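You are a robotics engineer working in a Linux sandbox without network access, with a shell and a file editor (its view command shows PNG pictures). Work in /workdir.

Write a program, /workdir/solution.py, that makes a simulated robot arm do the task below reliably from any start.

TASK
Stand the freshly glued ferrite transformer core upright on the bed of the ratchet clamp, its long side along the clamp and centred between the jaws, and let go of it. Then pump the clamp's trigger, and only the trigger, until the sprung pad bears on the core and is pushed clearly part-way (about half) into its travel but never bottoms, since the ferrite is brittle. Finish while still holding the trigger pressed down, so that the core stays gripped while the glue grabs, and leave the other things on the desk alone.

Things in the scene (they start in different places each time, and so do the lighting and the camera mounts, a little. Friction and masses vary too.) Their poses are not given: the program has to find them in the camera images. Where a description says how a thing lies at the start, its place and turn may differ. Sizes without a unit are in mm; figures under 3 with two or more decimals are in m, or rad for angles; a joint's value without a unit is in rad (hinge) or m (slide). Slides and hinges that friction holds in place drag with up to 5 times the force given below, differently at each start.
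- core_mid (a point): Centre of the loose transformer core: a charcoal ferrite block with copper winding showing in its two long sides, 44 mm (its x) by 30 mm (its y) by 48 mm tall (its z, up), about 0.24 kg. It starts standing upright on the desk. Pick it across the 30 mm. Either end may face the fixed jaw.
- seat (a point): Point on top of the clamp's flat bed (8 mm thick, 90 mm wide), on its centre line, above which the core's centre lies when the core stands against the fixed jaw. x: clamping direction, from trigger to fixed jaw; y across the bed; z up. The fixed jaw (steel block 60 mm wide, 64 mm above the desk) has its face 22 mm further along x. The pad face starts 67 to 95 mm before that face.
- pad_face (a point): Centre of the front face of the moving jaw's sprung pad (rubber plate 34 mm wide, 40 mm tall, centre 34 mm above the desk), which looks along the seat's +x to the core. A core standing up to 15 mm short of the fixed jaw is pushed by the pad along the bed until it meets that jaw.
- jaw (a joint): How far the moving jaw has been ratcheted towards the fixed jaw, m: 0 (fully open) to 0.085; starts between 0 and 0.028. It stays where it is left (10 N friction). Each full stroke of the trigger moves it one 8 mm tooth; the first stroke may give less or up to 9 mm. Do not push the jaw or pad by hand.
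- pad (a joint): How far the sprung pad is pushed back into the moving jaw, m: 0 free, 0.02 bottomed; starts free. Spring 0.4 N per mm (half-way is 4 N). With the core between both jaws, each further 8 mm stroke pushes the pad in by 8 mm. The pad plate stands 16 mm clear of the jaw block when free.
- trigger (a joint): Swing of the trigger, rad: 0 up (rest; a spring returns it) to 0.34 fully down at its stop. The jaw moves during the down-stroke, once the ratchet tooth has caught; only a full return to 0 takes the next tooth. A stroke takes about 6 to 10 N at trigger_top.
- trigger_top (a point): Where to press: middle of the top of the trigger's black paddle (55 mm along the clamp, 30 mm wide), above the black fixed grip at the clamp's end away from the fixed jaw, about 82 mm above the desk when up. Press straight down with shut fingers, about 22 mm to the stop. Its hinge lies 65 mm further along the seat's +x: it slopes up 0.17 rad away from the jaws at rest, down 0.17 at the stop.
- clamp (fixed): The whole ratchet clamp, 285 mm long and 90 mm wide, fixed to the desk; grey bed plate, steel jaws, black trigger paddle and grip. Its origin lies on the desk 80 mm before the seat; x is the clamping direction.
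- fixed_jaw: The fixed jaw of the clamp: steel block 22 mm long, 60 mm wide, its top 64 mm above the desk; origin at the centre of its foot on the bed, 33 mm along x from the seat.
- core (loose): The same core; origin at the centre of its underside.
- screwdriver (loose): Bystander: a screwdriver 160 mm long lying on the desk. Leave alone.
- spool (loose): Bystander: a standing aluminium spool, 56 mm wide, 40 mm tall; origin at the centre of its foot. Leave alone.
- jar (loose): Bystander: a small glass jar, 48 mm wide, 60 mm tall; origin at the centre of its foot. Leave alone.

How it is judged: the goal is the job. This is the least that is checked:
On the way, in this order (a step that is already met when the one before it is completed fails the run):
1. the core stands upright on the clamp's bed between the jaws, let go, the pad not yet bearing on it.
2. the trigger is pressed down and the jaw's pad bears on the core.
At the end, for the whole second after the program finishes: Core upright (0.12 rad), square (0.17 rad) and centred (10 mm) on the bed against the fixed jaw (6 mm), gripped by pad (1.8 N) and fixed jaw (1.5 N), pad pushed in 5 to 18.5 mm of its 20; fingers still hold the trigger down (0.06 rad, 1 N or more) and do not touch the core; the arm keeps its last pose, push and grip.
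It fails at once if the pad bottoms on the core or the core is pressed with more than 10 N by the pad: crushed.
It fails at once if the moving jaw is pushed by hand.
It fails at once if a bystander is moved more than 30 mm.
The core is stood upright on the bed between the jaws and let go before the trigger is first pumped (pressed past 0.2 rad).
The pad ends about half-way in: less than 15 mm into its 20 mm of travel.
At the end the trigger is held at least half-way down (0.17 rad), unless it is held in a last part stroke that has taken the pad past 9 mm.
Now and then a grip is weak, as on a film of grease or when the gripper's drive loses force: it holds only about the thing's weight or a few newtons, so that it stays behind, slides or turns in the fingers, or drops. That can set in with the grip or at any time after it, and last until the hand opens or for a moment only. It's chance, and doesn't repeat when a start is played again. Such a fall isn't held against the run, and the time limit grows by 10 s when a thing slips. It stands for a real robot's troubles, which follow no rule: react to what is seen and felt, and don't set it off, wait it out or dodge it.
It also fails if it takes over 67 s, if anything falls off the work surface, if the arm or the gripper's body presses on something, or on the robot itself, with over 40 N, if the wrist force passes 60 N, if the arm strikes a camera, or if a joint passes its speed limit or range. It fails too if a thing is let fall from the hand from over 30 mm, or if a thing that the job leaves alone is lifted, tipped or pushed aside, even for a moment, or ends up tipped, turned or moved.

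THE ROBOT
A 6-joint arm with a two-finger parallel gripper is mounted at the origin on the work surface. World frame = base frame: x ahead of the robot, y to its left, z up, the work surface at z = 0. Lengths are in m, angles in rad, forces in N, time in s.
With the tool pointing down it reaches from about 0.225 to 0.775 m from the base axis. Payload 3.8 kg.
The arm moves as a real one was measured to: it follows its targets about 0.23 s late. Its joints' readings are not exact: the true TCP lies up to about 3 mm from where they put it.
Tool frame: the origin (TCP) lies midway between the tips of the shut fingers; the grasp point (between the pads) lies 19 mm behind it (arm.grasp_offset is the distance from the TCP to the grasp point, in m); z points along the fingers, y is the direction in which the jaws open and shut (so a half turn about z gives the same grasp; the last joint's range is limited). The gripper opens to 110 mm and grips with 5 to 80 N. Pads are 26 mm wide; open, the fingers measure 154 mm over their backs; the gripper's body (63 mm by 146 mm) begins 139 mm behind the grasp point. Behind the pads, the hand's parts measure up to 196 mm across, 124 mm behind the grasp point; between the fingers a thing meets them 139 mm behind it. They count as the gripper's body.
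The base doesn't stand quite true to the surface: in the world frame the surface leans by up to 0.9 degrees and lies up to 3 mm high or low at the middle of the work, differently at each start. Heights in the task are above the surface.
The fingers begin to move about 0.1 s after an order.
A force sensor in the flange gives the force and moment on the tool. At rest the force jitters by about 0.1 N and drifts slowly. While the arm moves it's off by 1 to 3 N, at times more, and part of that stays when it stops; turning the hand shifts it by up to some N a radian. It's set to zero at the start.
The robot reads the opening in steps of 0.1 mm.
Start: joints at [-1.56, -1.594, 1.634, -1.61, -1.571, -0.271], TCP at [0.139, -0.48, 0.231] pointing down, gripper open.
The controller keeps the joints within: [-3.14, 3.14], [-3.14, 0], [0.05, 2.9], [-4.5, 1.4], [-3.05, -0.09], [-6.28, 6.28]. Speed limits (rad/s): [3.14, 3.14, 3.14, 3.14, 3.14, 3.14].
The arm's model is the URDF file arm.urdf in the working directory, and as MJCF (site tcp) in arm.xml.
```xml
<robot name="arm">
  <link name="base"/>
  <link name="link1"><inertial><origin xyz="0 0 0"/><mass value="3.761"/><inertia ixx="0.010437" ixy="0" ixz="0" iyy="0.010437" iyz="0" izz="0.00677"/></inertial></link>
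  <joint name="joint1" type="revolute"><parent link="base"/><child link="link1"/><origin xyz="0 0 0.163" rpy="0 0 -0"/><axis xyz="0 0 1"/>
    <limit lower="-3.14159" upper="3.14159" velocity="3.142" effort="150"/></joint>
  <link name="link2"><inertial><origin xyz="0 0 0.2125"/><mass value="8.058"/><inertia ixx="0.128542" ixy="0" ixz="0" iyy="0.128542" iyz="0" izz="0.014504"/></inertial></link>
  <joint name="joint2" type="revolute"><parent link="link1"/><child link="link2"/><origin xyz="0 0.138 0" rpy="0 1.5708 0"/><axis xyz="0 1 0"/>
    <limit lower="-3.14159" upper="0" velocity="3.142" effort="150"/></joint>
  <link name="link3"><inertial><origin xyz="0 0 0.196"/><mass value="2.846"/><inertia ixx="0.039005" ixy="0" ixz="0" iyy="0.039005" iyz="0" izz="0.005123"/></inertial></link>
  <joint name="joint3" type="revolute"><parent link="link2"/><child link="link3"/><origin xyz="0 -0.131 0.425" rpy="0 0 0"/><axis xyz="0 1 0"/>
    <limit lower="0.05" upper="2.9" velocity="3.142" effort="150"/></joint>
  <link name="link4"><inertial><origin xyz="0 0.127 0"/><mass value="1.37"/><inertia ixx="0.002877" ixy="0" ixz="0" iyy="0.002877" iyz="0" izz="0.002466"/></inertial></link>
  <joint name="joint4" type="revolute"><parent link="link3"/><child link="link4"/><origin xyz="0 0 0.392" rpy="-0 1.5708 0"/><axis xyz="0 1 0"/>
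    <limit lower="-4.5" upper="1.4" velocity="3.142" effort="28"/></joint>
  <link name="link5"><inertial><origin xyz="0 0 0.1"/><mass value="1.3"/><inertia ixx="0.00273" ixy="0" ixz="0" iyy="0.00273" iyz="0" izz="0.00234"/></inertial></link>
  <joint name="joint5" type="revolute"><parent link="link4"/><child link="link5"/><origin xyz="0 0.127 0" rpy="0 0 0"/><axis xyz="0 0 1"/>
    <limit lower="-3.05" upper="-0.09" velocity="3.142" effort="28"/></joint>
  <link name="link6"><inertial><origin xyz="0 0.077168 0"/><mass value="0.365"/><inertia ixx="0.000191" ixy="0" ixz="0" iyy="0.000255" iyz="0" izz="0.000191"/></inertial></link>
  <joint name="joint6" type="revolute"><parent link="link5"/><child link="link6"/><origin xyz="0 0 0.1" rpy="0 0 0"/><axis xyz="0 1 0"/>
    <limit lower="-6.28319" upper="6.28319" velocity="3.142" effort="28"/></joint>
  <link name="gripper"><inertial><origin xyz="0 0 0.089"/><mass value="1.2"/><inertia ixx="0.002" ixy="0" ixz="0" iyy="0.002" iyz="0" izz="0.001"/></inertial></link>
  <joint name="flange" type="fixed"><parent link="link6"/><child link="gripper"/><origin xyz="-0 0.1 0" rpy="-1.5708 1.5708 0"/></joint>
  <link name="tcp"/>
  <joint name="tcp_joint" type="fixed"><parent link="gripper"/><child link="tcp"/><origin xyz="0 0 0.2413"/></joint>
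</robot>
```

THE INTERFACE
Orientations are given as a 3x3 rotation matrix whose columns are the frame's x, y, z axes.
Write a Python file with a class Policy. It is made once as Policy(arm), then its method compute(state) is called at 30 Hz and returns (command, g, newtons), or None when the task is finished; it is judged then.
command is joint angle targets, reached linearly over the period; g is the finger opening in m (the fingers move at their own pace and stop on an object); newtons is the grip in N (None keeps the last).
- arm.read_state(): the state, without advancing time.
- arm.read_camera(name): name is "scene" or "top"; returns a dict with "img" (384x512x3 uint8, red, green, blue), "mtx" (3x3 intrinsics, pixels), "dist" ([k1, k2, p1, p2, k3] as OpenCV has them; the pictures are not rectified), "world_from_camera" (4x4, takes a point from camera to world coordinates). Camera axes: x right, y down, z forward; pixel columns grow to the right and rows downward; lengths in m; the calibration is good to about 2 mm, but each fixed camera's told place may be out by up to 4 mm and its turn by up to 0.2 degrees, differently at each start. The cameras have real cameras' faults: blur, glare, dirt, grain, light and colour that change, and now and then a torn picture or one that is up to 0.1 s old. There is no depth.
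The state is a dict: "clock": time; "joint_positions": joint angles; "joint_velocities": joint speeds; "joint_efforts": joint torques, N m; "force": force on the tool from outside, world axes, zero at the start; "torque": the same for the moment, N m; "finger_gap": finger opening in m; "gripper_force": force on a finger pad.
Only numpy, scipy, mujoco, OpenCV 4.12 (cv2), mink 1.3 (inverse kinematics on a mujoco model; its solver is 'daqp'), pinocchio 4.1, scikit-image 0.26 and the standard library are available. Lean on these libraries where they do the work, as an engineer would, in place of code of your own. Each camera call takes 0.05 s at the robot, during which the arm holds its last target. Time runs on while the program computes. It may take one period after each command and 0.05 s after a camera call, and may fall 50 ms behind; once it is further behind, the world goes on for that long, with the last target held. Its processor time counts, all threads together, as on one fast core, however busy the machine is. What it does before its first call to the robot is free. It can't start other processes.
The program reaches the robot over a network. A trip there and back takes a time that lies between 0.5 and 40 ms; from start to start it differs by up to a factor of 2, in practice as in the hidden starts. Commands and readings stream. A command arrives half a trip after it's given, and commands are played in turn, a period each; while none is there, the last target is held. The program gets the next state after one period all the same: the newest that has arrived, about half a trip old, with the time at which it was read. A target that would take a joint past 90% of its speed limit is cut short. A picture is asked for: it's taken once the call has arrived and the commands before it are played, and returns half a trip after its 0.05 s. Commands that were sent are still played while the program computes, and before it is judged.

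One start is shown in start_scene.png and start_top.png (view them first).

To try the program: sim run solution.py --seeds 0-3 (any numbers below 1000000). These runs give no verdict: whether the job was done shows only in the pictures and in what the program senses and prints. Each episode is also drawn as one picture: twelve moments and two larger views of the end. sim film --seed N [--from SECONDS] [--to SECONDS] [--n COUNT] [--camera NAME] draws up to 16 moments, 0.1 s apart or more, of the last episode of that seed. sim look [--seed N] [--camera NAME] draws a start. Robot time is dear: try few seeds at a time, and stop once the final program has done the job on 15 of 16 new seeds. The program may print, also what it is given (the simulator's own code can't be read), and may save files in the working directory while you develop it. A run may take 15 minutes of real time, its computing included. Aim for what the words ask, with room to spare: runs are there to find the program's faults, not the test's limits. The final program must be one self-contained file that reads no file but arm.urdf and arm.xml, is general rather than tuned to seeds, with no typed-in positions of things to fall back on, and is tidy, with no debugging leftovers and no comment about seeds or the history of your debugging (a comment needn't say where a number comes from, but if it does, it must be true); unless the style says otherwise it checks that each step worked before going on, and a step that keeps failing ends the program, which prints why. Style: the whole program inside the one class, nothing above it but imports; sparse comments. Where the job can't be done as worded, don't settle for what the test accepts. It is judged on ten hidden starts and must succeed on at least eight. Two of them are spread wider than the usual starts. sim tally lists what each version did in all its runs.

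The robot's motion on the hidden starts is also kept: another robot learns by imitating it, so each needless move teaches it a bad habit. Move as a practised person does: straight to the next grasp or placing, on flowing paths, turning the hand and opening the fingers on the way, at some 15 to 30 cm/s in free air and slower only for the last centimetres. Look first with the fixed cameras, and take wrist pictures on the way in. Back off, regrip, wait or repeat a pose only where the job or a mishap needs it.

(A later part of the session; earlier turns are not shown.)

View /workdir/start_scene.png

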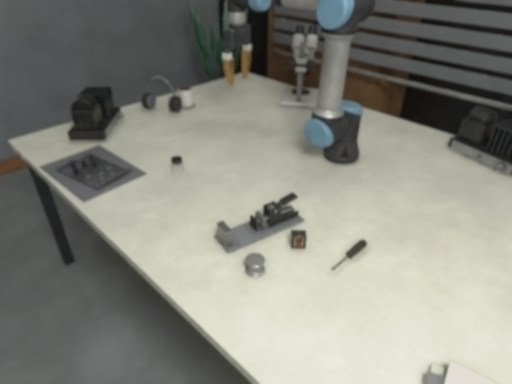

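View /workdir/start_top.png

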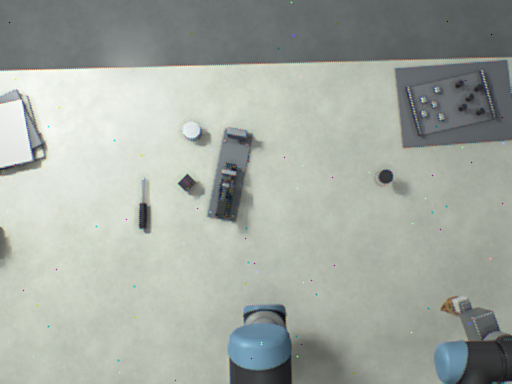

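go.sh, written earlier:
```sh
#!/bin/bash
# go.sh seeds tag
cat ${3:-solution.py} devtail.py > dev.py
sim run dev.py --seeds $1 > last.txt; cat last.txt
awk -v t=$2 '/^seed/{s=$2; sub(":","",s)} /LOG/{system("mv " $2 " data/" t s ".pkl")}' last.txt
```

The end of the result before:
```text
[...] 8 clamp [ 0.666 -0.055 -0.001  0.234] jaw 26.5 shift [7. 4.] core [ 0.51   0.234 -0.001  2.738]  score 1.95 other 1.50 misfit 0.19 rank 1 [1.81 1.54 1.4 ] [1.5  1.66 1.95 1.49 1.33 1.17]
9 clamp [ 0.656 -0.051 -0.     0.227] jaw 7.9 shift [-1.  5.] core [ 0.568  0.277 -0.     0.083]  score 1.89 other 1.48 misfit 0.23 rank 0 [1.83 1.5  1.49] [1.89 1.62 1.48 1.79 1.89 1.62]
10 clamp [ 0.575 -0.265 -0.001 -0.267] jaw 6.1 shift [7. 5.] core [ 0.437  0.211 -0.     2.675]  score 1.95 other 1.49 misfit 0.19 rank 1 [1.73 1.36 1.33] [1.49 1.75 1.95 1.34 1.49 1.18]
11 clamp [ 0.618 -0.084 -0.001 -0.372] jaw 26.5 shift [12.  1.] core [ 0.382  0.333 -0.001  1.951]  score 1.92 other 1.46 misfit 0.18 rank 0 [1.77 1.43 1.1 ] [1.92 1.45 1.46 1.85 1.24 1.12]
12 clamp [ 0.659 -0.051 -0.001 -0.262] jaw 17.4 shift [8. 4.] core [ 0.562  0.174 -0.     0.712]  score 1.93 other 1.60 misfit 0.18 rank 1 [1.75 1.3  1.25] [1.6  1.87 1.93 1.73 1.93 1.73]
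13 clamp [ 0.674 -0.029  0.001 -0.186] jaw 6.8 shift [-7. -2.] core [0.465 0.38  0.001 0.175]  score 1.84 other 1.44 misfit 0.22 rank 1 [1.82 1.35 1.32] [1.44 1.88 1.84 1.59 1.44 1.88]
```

```bash
cd /workdir && cat try.py && cat ev7.py && cat go.sh
```

```text
import functools
import itertools
from types import SimpleNamespace

import cv2
import mink
import mujoco
import numpy as np


class Policy:
    """Stands the core in the ratchet clamp, then pumps the trigger until the pad is about half-way in.

    A pose is (x, y, z, yaw). The clamp's frame has its origin on the desk below the seat.
    """

    class Failure(Exception):
        pass

    DT = 1 / 30
    UP = np.array([0.0, 0.0, 1.0])
    STIFFNESS = 12000  # N/m, of the arm pressing down

    BED = 0.008
    TRIGGER = np.array([-0.200, 0.0, 0.082])
    STROKE = 0.024  # travel of the fingertips from the trigger's rest to its stop
    TOOTH = 0.008
    TEETH = 0.0035 + TOOTH * np.arange(9)  # where full strokes leave the jaw
    CONTACT = 0.051  # jaw travel at which the pad meets the seated core
    GRIPPED = CONTACT + 0.006  # the first tooth past this leaves the pad 8.5 mm in, the next would leave it 16.5

    GRASP_HEIGHT = 0.022
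    OVER = 0.135  # fingertip height that clears everything
    OPEN = 0.062
    GRIP = 20.0
    SHORT = 0.0055  # the core is set down this far before the fixed jaw

    FINE = 4  # supersampling of the drawn models
    BLUR = {"top": 0.6, "scene": 1.1}
    CORNERS = np.array(list(itertools.product((0, 1), repeat=3)))
    FACES = np.array([[0, 1, 3, 2], [4, 6, 7, 5], [0, 4, 5, 1], [2, 3, 7, 6], [1, 5, 7, 3], [0, 2, 6, 4]])

    def __init__(self, arm):
        cv2.setNumThreads(1)
        self.arm = arm
        model = mujoco.MjModel.from_xml_path("arm.xml")
        self.planned = mink.Configuration(model)
        self.measured = mink.Configuration(model)
        self.task = mink.FrameTask("tcp", "site", position_cost=1.0, orientation_cost=0.5)
        self.gap = self.OPEN
        self.side_error = 0.0  # how far across the bed the hand lands from where it aims
        self.heights, self.forces = [], []  # of the hand, at every step
        self.script = self.job()

    def compute(self, state):
        self.state = state
        self.measured.update(state["joint_positions"])
        tcp = self.measured.get_transform_frame_to_world("tcp", "site").as_matrix()
        self.hand = np.append(tcp[:3, 3], np.arctan2(tcp[1, 0], tcp[0, 0]))
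        self.heights.append(self.hand[2])
        self.forces.append(np.array(state["force"]))
        try:
            next(self.script)
        except StopIteration:
            return None
        except self.Failure as why:
            print("Stopped:", why)
            return None
        return self.joint_targets(), self.gap, self.GRIP

    # ---------- the job ----------

    def job(self):
        self.planned.update(self.state["joint_positions"])
        self.home, self.target = self.hand.copy(), self.hand.copy()
        views = self.look(3)
        self.find_clamp(views)
        core = self.find_on_desk(self.less(views, self.clamp_pictures(views)))
        if core is None:
            raise self.Failure("the core is not in sight")
        self.remember_desk(views)
        for _ in range(4):
            if core is None:
                core = yield from self.search()
            placed = (yield from self.pick(core)) and (yield from self.place())
            core = None
            if not placed:
                print("The core did not reach the bed; looking for it.")
                continue
            yield from self.reach_trigger()
            seen = self.find_on_bed(self.look(2))
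            if seen is None:
                print("The core is not standing on the bed; looking for it.")
            elif seen[0] > -0.015 and abs(seen[1]) < 0.0065 and abs(seen[2]) < 0.17:
                yield from self.pump(seen)
                self.report()
                return
            else:
                print("The core stands off its seat; setting it right.")
                if abs(seen[2]) < 0.17:
                    self.side_error = np.clip(self.side_error + seen[1], -0.01, 0.01)
                core = self.on_bed(seen)
        raise self.Failure("the core could not be stood on the bed")

    def search(self):
        """Draws the arm out of the cameras' way and finds the core again."""
        self.gap = self.OPEN
        self.target[2] = max(self.target[2], self.hand[2])
        for retreat in (0.3, np.inf):
            above = np.append(self.target[:2], max(self.target[2], self.OVER))
            way = self.home[:3] - above
            yield from self.move([above, above + way * min(retreat / (np.linalg.norm(way) + 1e-6), 1)], self.target[3])
            yield from self.wait(0.1)
            views = self.look(3)
            core = self.find_on_desk(self.less(views, self.bare), may_have_toppled=True)
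            if core is not None:
                return core
            seen = self.find_on_bed(views, yaws=(0.0, -0.8, 0.8, np.pi / 2), least_gain=0.02)
            if seen is not None:
                return self.on_bed(seen)
        raise self.Failure("no upright core is in sight")

    def pick(self, core):
        if not self.room_for_fingers(core):
            raise self.Failure("the core has landed where the clamp leaves no room for the fingers")
        final_yaw = self.nearest(self.clamp[3], self.target[3])
        grasp = core[:3] + self.GRASP_HEIGHT * self.UP
        rise = [np.append(self.target[:2], self.OVER)] if self.target[2] < self.OVER - 0.01 else []
        path = [*rise, *self.around_base(grasp), np.append(grasp[:2], self.OVER), grasp]
        self.gap = self.OPEN
        for _ in self.move(path, self.nearest(core[3], final_yaw), blend=0.07, slow=0.015):
            if self.pressed():
                break
            yield
        yield from self.wait(1.0, lambda: np.linalg.norm(self.hand[:3] - grasp) < 0.005 or self.pressed())
        if self.pressed():
            return False
        self.gap = 0.0
        yield from self.wait(0.8, lambda: self.state["finger_gap"] < 0.033)
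        yield from self.wait(0.07)
        return self.holding()

    def place(self):
        """Brings the core into the gap from the side and lowers it onto the bed. False if it is lost or blocked."""
        start = self.target.copy()
        height = self.BED + self.GRASP_HEIGHT
        spot = self.on_clamp([-self.SHORT, 0, height])
        x, y = self.in_clamp_frame(start[:2])
        if -0.06 < x < 0.01 and abs(y) < 0.04:
            corners, level = [start, spot], 0.012
        else:
            middle = -min((self.CONTACT - self.jaw) / 2, 0.014)
            beside = self.on_clamp([middle, np.sign(y) * min(abs(y) + abs(x - middle) / 3, 0.11), height])
            corners = [start, beside, self.on_clamp([middle, 0, height])]
            level = 0.026 if self.way_is_free(start, beside) else 0.075  # a low drop is less apt to topple the core
        path = [np.append(corner[:2], spot[2] + level) for corner in corners]
        rests = yield from self.set_down(path, spot, self.nearest(self.clamp[3], start[3]))
        if not self.holding():
            return False
        if not rests:
            self.target[:3] = self.hand[:3]
            yield from self.set_down([np.append(p[:2], self.OVER) for p in (self.hand, start)], start[:3], start[3])
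        self.gap = self.OPEN
        yield from self.wait(0.2)
        return rests

    def set_down(self, path, spot, yaw):
        """Follows the path, then feels its way down. False if the core is lost or runs into something."""
        felt_from = len(self.forces) + 18
        lowest = spot[2] - 0.012
        blend = [np.clip(path[0][2] - self.target[2] - 0.022, 0.008, 0.05)] + [0.05] * (len(path) - 1)  # lift first
        carry = self.move([*path, spot + 0.008 * self.UP], yaw, 0.19, blend, slow=0.012, arrive=0.015, accel=0.7)
        motion = itertools.chain(carry, self.creep(lowest, 0.015))
        axis = self.turn(self.clamp[3])[:, 0]
        while next(motion, "done") != "done":
            if not self.holding():
                return False
            if len(self.forces) > felt_from:
                push = self.forces[-1] - np.median(self.forces[-10:], axis=0)
                in_gap = np.linalg.norm(self.hand[:2] - spot[:2]) < 0.02 and self.hand[2] < spot[2] + 0.035
                if in_gap and -push @ axis > max(5, push[2]):  # brushing the fixed jaw: give way
                    self.target[:3] = spot + ((self.hand[:3] - spot) @ axis - 0.002) * axis
                    self.target[2] = self.hand[2]
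                    motion = itertools.chain(self.wait(0.3), self.creep(lowest, 0.015))
                    felt_from = len(self.forces) + 12
                elif in_gap and push[2] > 5:
                    self.target[2] = self.hand[2]
                    return True
                elif np.linalg.norm(push) > 12:
                    return False
            yield
        return True

    def reach_trigger(self):
        top = self.on_clamp(self.TRIGGER)
        clear = self.target[2] + 0.035
        path = [np.append(self.target[:2], top[2] + 0.035), top + 0.035 * self.UP, top + 0.011 * self.UP]
        for _ in self.move(path, self.target[3], blend=0.04):
            if self.hand[2] > clear:
                self.gap = 0.0
            yield

    def pump(self, core):
        """Counts the strokes that catch a tooth, checks the count against the pictures, and ends holding the last."""
        free = np.median(self.forces[-8:], axis=0)[2]
        first = len(self.forces)
        stop, down = yield from self.feel_stop(free)
        up = stop + self.STROKE + 0.006
        votes, misses = [self.jaw], 0
        for stroke in range(14):
            last = self.jaw + self.TOOTH > self.GRIPPED
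            yield from self.wait(0.35) if last else self.trigger_to(up)
            caught = [z for z, force in zip(self.heights[first:], self.forces[first:]) if force[2] - free > 5.5]
            advance = self.TOOTH * np.clip((max(caught, default=stop) - stop) / (self.STROKE - 0.004), 0, 1)
            if stroke > 0 and advance < self.TOOTH / 2:
                misses += 1
            if misses > 3:
                raise self.Failure("the ratchet does not catch")
            votes = [self.tooth(vote + advance) for vote in votes[-4:]] + [self.read_jaw(self.look(1), core)]
            self.jaw = self.tooth(np.median(votes))
            if self.jaw > self.GRIPPED:
                break
            if last:
                yield from self.trigger_to(up)
            yield from self.wait(0.15 * (misses + last))
            first = len(self.forces) + 3
            yield from self.trigger_to(down)
            yield from self.wait(0.13)
        else:
            raise self.Failure("the jaw does not reach the core")
        if not last:  # far enough already with the trigger up: hold it just past half-way
            yield from self.trigger_to(stop + 0.4 * self.STROKE)
            yield from self.wait(0.5)
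        if self.state["force"][2] - free < 2:
            raise self.Failure("the fingers are not on the trigger")

    def report(self):
        seen = self.find_on_bed(self.look(2))
        if seen is None or seen[0] < -0.006 or abs(seen[1]) > 0.009:
            raise self.Failure("the core is not seen centred against the fixed jaw")
        print(f"Clamped: pad {1000 * (self.jaw - self.CONTACT):.1f} mm in, core {1000 * seen[1]:+.1f} mm off centre "
              f"and turned {seen[2]:+.2f} rad, trigger held with {self.state['force'][2]:.0f} N.")

    def feel_stop(self, free):
        """The first stroke, slow at its end. Returns the height of the stop and a target that just bears on it."""
        expected = self.clamp[2] + self.TRIGGER[2] - 0.021
        press = self.move([np.append(self.target[:2], expected + 0.006)], self.target[3], 0.06, arrive=0.009)
        for _ in itertools.chain(press, self.creep(expected - 0.014, 0.009)):
            force = self.state["force"][2] - free
            stiffness = (self.forces[-1][2] - self.forces[-3][2]) / max(self.heights[-3] - self.heights[-1], 1e-4)
            if force > 30 or (force > 14 and stiffness > self.STIFFNESS / 2):
                return self.hand[2] + 0.0004, self.hand[2] - (force - 5) / self.STIFFNESS
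            yield
        raise self.Failure("the trigger was not felt")

    def trigger_to(self, height):
        yield from self.move([np.append(self.target[:2], height)], self.target[3], speed=0.1, accel=0.6)

    def tooth(self, jaw):
        return self.TEETH[np.abs(self.TEETH - jaw).argmin()]

    def holding(self):
        return 0.024 < self.state["finger_gap"] < 0.034

    def pressed(self):
        return self.state["force"][2] > 12

    # ---------- motion ----------

    @staticmethod
    def turn(yaw):
        c, s = np.cos(yaw), np.sin(yaw)
        return np.array([[c, -s, 0], [s, c, 0], [0, 0, 1]])

    @staticmethod
    def nearest(yaw, to):
        """The yaw or its half turn, whichever is nearer to another."""
        return to + (yaw - to + np.pi / 2) % np.pi - np.pi / 2

    def on_clamp(self, point):
        return self.clamp[:3] + self.turn(self.clamp[3]) @ (np.array(point) - [0, self.side_error, 0])

    def in_clamp_frame(self, points):
        return (points - self.clamp[:2]) @ self.turn(self.clamp[3])[:2, :2]

    def around_base(self, goal):
        """A via point, if the straight way to the goal would pass too near the robot's base."""
        line = np.linspace(self.target[:2], goal[:2], 30)
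        radius = np.linalg.norm(line, axis=1)
        k = radius.argmin()
        return [np.append(line[k] / radius[k] * 0.3, 0.18)] if radius[k] < 0.24 and 0 < k < 29 else []

    def room_for_fingers(self, core):
        corners = np.array(list(itertools.product((-0.013, 0, 0.013), (-0.042, -0.031, 0.031, 0.042))))
        corners = self.in_clamp_frame(core[:2] + corners @ self.turn(core[3])[:2, :2].T)[:, None]
        tall = self.clamp_boxes(self.jaw)[1:, :, :2]
        return not ((corners > tall.min(1) - 0.003) & (corners < tall.max(1) + 0.003)).all(2).any()

    def way_is_free(self, start, beside):
        """Whether the core can go from its start to beside the gap, and on into it, without being lifted high."""
        way = np.linspace(start[:2], beside[:2], 50)
        x, y = self.in_clamp_frame(way).T
        if ((np.abs(y) < 0.065) & (np.abs(x - x[-1]) > 0.01)).any():
            return False
        way = np.vstack([way[np.linalg.norm(way - start[:2], axis=1) > 0.02], np.linspace(beside[:2], self.clamp[:2], 10)])
        return not (np.linalg.norm(way[:, None] - self.clutter, axis=2) < 0.045).any()

    def on_bed(self, seen):
        return np.append(self.on_clamp([*seen[:2], self.BED]), self.clamp[3] + seen[2])

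    def joint_targets(self):
        down = mink.SO3.from_matrix(self.turn(self.target[3]) @ np.diag([1.0, -1.0, -1.0]))
        self.task.set_target(mink.SE3.from_rotation_and_translation(down, self.target[:3]))
        for _ in range(2):
            self.planned.integrate_inplace(mink.solve_ik(self.planned, [self.task], 1.0, "daqp", 1e-8), 1.0)
        return self.planned.q.copy()

    def wait(self, seconds, done=lambda: False):
< truncated lines 319-489 >
...inalg.solve(weighted @ cover + 0.05 * np.eye(n), weighted @ seen + 0.05 * usual)
        return cover @ patch.shades[:n] - seen

    def misfit(self, patches, model, p):
        errors = [self.shade(patch, self.draw(patch, *model(p, k))) for k, patch in enumerate(patches)]
        return np.log1p((np.concatenate(errors) / 0.08) ** 2).mean()

    def fit(self, patches, model, start, steps, spread, rounds):
        """Robust Gauss-Newton fit of model(parameters, view index) -> (parts, pose, light)."""
        start, steps = np.array(start, float), np.array(steps)
        p, free = start.copy(), np.flatnonzero(steps)
        for _ in range(rounds):
            hessian = np.diag(np.array(spread, float)[free] ** -2)
            gradient = hessian @ (p - start)[free]
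            for k, patch in enumerate(patches):
                error = self.shade(patch, self.draw(patch, *model(p, k)))
                patch.weight = 1 / (1 + (error / 0.08) ** 2)
                slopes = []
                for d in np.diag(steps)[free]:
                    more, less = (self.picture(patch, self.draw(patch, *model(q, k))) for q in (p + d, p - d))
                    slopes.append((more - less)[patch.mask] / (2 * d.sum()))
                weighted = np.array(slopes) * patch.weight * 100
                hessian += weighted @ np.transpose(slopes)
                gradient += weighted @ error
            p[free] -= np.clip(1.3 * np.linalg.solve(hessian, gradient), -4 * steps[free], 4 * steps[free])
        for patch in patches:
            patch.weight = np.float32(1)
        return p

    def slide(self, patch, parts, pose, light, reach):
        """Template match of the drawn model within some pixels: the score and the matching x, y."""
        template = self.picture(patch, self.draw(patch, parts, pose, light))[reach:-reach, reach:-reach]
        _, score, _, at = cv2.minMaxLoc(cv2.matchTemplate(patch.grey, template, cv2.TM_CCOEFF_NORMED))
        here, *moved = self.project(patch.view, pose[:3] + [[0, 0, 0], [0.001, 0, 0], [0, 0.001, 0]])
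        return score, pose[:2] + 0.001 * np.linalg.solve((moved - here).T, np.subtract(at, reach))

    # ---------- finding things ----------

    def fuse(self, views, points):
        """Where the cameras' lines of sight through their own estimates best meet, near the desk."""
        normal, side = 4 * np.outer(self.UP, self.UP), np.zeros(3)
        for view, point in zip(views, points):
            ray = (point - view.eye) / np.linalg.norm(point - view.eye)
            across = np.eye(3) - np.outer(ray, ray)
            normal, side = normal + across, side + across @ point
        return np.linalg.solve(normal, side)

    def dark_bars(self, views):
        """The middles and directions of the bed-sized dark bars that stand out most in both cameras."""
        step, half = 0.006, 29
        grid = self.desk_grid(step)
        plan = np.mean([self.plan_view(view, grid, self.BED).clip(0.5, 0.95) for view in views], axis=0)
        cells = np.dstack(np.mgrid[-half:half + 1, -half:half + 1]) * step
        yaws, scores = np.arange(30) * np.pi / 30, []
        for yaw in yaws:
            local = np.abs(cells @ self.turn(yaw)[:2, :2])
            bed = (local < [0.143, 0.045]).all(2)
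            ring = (local < [0.168, 0.07]).all(2) & ~bed
            scores.append(cv2.filter2D(plan, -1, ring / ring.sum() - bed / bed.sum()))
        score, yaw = np.max(scores, axis=0), yaws[np.argmax(scores, axis=0)]
        radius = np.linalg.norm(grid, axis=2)
        score[(radius < 0.25) | (radius > 0.8)] = -1
        for _ in range(3):
            best = np.unravel_index(score.argmax(), score.shape)
            yield grid[best], yaw[best]
            score[np.linalg.norm(grid - grid[best], axis=2) < 0.12] = -1

    def rough_clamp(self, views):
        """The (x, y, yaw) of the bar, and of its two ends the one, at which the drawn clamp matches best."""
        parts, found = self.clamp_boxes(0.014), []
        for (middle, yaw), flip in itertools.product(self.dark_bars(views), (0, -np.pi)):
            pose = np.append(np.append(middle, 0) + self.turn(yaw + flip) @ [0.093, 0, 0], yaw + flip)
            matches = []
            for view in views:
                patch = self.patch(view, parts, pose, 10, True)
                patch.shades[3:][:len(patch.faces)][patch.faces[:, 0] < 16] = 0.65  # bed and fixed jaw are lighter
                matches.append(self.slide(patch, parts, pose, (0, 0), 7))
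            (a, top), (b, _) = matches
            found.append((a + b, [*top, pose[3]]))
        score, pose = max(found)
        self.dbg0 = sorted([f[0] for f in found])[::-1]
        if score < 1.2:
            raise self.Failure("the clamp is not in sight")
        return pose

    def find_clamp(self, views):
        def model(p, k):  # x, y, yaw, jaw, slant of the light (2), shift of the second camera (2)
            return self.clamp_boxes(p[3]), np.array([*(p[:2] + k * p[6:8]), 0, p[2]]), p[4:6]

        spread = [0.1, 0.1, 1, 0.03, 1, 1, 0.02, 0.02]
        steps = [0.0015, 0.0015, 0.01, 0.0015, 0.05, 0.05, 0.0015, 0.0015]
        p = np.array([*self.rough_clamp(views), 0.014, 0, 0, 0, 0])
        patches = [self.patch(views[0], *model(p, 0)[:2], 7, True)]
        p = self.fit(patches, model, p, [0.003, 0.003, 0.02, 0, 0, 0, 0, 0], spread, 3)
        patches = [self.patch(view, *model(p, k)[:2], 12, True) for k, view in enumerate(views)]
        lights = (np.r_[p[:4], r * np.cos(a), r * np.sin(a), 0, 0] for r in (0.7, 1.3) for a in np.arange(16) * np.pi / 8)
        p = min(lights, key=lambda q: self.misfit(patches[:1], model, q))
        p[6:8] = self.slide(patches[1], *model(p, 1), 6)[1] - p[:2]
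        p = self.fit(patches, model, p, steps, spread, 3)
        jaws = (np.r_[p[:3], jaw, p[4:]] for jaw in np.arange(0, 0.036, 0.003))
        p = min(jaws, key=lambda q: self.misfit(patches, model, q))
        patches = [self.patch(view, *model(p, k)[:2], 9, True) for k, view in enumerate(views)]
        p = self.fit(patches, model, p, steps, spread, 4)
        self.clamp_seen = [model(p, k)[1] for k in range(2)]
        self.clamp = np.append(self.fuse(views, [pose[:3] for pose in self.clamp_seen]), p[2])
        self.jaw, self.light = p[3], p[4:6]

    def clamp_pictures(self, views):
        """What each camera would see of the fitted clamp on a bare desk."""
        parts = self.clamp_boxes(self.jaw)
        for view, pose in zip(views, self.clamp_seen):
            patch = self.patch(view, parts, pose, 5, True)
            labels = self.draw(patch, parts, pose, self.light)
            self.shade(patch, labels)
            patch.shades[:2] = 1
            image, (x, y), (h, w) = np.ones_like(view.grey), patch.lo, patch.grey.shape
            image[y:y + h, x:x + w] = self.picture(patch, labels)
            yield image

    def find_on_desk(self, views, may_have_toppled=False):
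        """The pose of the core if it stands on the desk."""
        def model(p, k, parts):  # x, y, yaw, slant of the light (2), shift of the second camera (2)
            return parts, np.array([*(p[:2] + k * p[5:7]), 0, p[2]]), p[3:5]

        def refine(p, parts, light_step, rounds):
            shape = functools.partial(model, parts=parts)
            patches = [self.patch(view, *shape(p, k)[:2], 5, False) for k, view in enumerate(views)]
            steps = [0.0015, 0.0015, 0.07, light_step, light_step, 0.0015, 0.0015]
            p = self.fit(patches, shape, p, steps, [0.1, 0.1, 9, 0.2, 0.2, 0.01, 0.01], rounds)
            return self.misfit(patches, shape, p), p

        def matches(body):
            found = []
            for spot, yaw in itertools.product(spots, np.arange(12) * np.pi / 12):
                pose = np.array([*spot, 0, yaw])
                patches = [self.patch(view, body, pose, 10, False) for view in views]
                (a, top), (b, scene) = (self.slide(patch, body, pose, self.light, 6) for patch in patches)
                disagreement = max(np.linalg.norm(scene - top - shift) - 0.018, 0)
                found.append((a + b - 30 * disagreement, np.r_[top, yaw, self.light, scene - top]))
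            return sorted(found, key=lambda match: -match[0])

        def best_fit(parts, found):
            _, p = min((refine(p, parts, 0, 3) for _, p in found[:5]), key=lambda fit: fit[0])
            return refine(p, parts, 0.07, 4)

        spots = self.dark_spots(views)
        shift = (self.clamp_seen[1] - self.clamp_seen[0])[:2]
        upright = self.core_boxes()
        found = matches(upright[:1])
        handles = matches(self.boxes([(-38, 38, -10, 10, 0, 19)]))
        self.dbg1 = [max([s for s, q in f if np.linalg.norm(q[:2] - spot) < .035], default=0) for spot in spots[:3] for f in (found, handles)]
        if found[0][0] < 1.55:
            return None
        misfit, p = best_fit(upright, found)
        if may_have_toppled:
            lying = self.boxes([(-22, 22, -24, 24, 0, 29.4), (-14, 14, -15, 15, 29.4, 29.6)])
            if best_fit(lying, matches(lying[:1]))[0] < misfit:
                raise self.Failure("the core has toppled onto its side")
        if misfit > 0.6:
            return None
        self.core_seen = [model(p, k, upright) for k in range(2)]
        return np.append(self.fuse(views, [pose[:3] for _, pose, _ in self.core_seen]), p[2])

    def dark_spots(self, views):
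        """The places within reach and off the clamp where both cameras most clearly see something dark standing."""
        grid = self.desk_grid(0.004)
        brightness = np.max([cv2.blur(self.plan_view(v, grid, z), (5, 5)) for v in views for z in (0.012, 0.036)], axis=0)
        radius = np.linalg.norm(grid, axis=2)
        on_clamp = (np.abs(self.in_clamp_frame(grid) - [-0.095, 0]) < [0.165, 0.055]).all(2)
        brightness[on_clamp | (radius < 0.22) | (radius > 0.8)] = np.inf
        spots = []
        for _ in range(5):
            spots.append(grid[np.unravel_index(brightness.argmin(), brightness.shape)])
            brightness[np.linalg.norm(grid - spots[-1], axis=2) < 0.04] = np.inf
        return spots

    def remember_desk(self, views):
        """Paints the core out of the first pictures; whatever else shows in them is clutter to keep clear of."""
        for view, (parts, pose, light) in zip(views, self.core_seen):
            patch = self.patch(view, parts, pose, 35, False)
            drawn = self.draw(patch, parts, pose, light)[::self.FINE, ::self.FINE]
            patch.grey[cv2.dilate(drawn, np.ones((7, 7))) > 0] = 1
        self.bare = [view.grey for view in views]
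        grid = self.desk_grid(0.004)
        contrast = np.max([cv2.blur(np.abs(self.plan_view(v, grid, 0.02) - 1), (4, 4)) for v in views], axis=0)
        x, y = np.moveaxis(self.in_clamp_frame(grid), 2, 0)
        self.clutter = grid[(contrast > 0.17) & ~((x > -0.33) & (x < 0.08) & (np.abs(y) < 0.09))]

    def jaw_patches(self, views, parts):
        focus = self.boxes([(-105, 49, -45, 45, 0, 60)])
        return [self.patch(view, parts, pose, 3, True, focus) for view, pose in zip(views, self.clamp_seen)]

    def find_on_bed(self, views, yaws=(0.0,), least_gain=-0.005):
        """The core's (x, y, yaw) in the clamp's frame if the pictures fit better with it between the jaws than without."""
        def model(core, k):
            return self.clamp_boxes(self.jaw, core), self.clamp_seen[k], self.light

        along = np.arange(0, min(self.jaw - self.CONTACT, 0) - 0.001, -0.008)
        guesses = []
        for yaw in yaws:
            patches = self.jaw_patches(views, self.clamp_boxes(self.jaw, [along.mean(), 0, yaw]))
            for core in itertools.product(along, np.arange(-4, 5) * 0.007, [yaw]):
                guesses.append((self.misfit(patches, model, core), core))
        core = min(guesses)[1]
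        patches = self.jaw_patches(views, self.clamp_boxes(self.jaw, core))
        for _ in range(2):
            core = self.fit(patches, model, core, [0.0015, 0.0015, 0], [0.05, 0.05, 1], 3)
            core = self.fit(patches[:1], model, core, [0, 0, 0.07], [0.05, 0.05, 1], 3)  # yaw from above only
        empty = self.misfit(self.jaw_patches(views, self.clamp_boxes(self.jaw)), model, None)
        return core if empty - self.misfit(patches, model, core) > least_gain and abs(core[1]) < 0.03 else None

    def read_jaw(self, views, core):
        """The tooth that best explains the pictures; the pad pushes the core along ahead of it."""
        def model(jaw, k):
            return self.clamp_boxes(jaw, [min(max(core[0], jaw - 0.053), 0), *core[1:]]), self.clamp_seen[k], self.light

        patches = self.jaw_patches(views, model(self.jaw, 0)[0])
        return min(self.TEETH, key=lambda jaw: self.misfit(patches, model, jaw))
from ev import *
from multiprocessing import Pool
import glob,re,os
src=open(os.environ.get('SRC','solution.py')).read().replace("        if found[0][0] < 1.55:","        self.dbg=[spots,found]\n        if 0:").replace("        if misfit > 0.6:","        self.dbg+=[misfit,p]\n        if 0:")
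ns={}; exec(src,ns); Pol=ns['Policy']
def one(i):
    d=pickle.load(open(f'data/s{i}.pkl','rb')); P=Pol(Arm(d)); P.target=np.array([.139,-.48,.231,0]); v=P.look(3); P.find_clamp(v); c=P.find_on_desk(P.less(v,P.clamp_pictures(v)))
    spots,found,m,p=P.dbg; other=max([s for s,q in found if np.linalg.norm(q[:2]-p[:2])>.04],default=0)
    rank=int(np.argmin(np.linalg.norm(np.array(spots)-p[:2],axis=1)))
    t=[]
    for k,n in enumerate(('top','scene')):
        im=np.mean([s['img'] for s in d[n]],0)[...,::-1]; im=(im/np.percentile(im,75)*200).clip(0,255).astype(np.uint8); im=cv2.resize(im,None,fx=2,fy=2,interpolation=cv2.INTER_CUBIC)
        for parts,pose in ((P.core_seen[k][0][:1],P.core_seen[k][1]),(P.clamp_boxes(P.jaw)[[0,4]],P.clamp_seen[k])):
            for b in parts@P.turn(pose[3]).T+pose[:3]: cv2.polylines(im,[np.round((P.project(v[k],b[P.FACES[4]])+.5)*2-.5).astype(np.int32)],True,(0,0,255))
        t.append(im[200:560,200:780] if k==0 else im[300:660,300:860])
    cv2.putText(t[0],str(i),(5,25),0,.9,(255,0,0),2)
    return f'{i} clamp {P.clamp.round(3)} jaw {P.jaw*1e3:.1f} shift {((P.clamp_seen[1]-P.clamp_seen[0])[:2]*1e3).round(0)} core {c.round(3)} shift {(p[5:]*1e3).round(0)} score {found[0][0]:.2f} other {other:.2f} misfit {m:.2f} rank {rank} {np.round(getattr(P,"dbg0",[0])[:3],2)} {np.round(getattr(P,"dbg1",0),2)}',t
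ids=[306]+list(range(400,439))+(list(range(14)) if len(sys.argv)>1 else [])
with Pool(4) as p: R=p.map(one,ids)
for r in R: print(r[0])
cv2.imwrite('/tmp/a.png',cv2.resize(np.hstack(R[0][1]),None,fx=1.6,fy=1.6))
cv2.imwrite('/tmp/b.png',cv2.resize(np.vstack([np.hstack([r[1][0] for r in R[i:i+5]]) for i in range(0,40,5)]),None,fx=.68,fy=.68,interpolation=cv2.INTER_AREA))
#!/bin/bash
# go.sh seeds tag
cat ${3:-solution.py} devtail.py > dev.py
sim run dev.py --seeds $1 > last.txt; cat last.txt
awk -v t=$2 '/^seed/{s=$2; sub(":","",s)} /LOG/{system("mv " $2 " data/" t s ".pkl")}' last.txt
```

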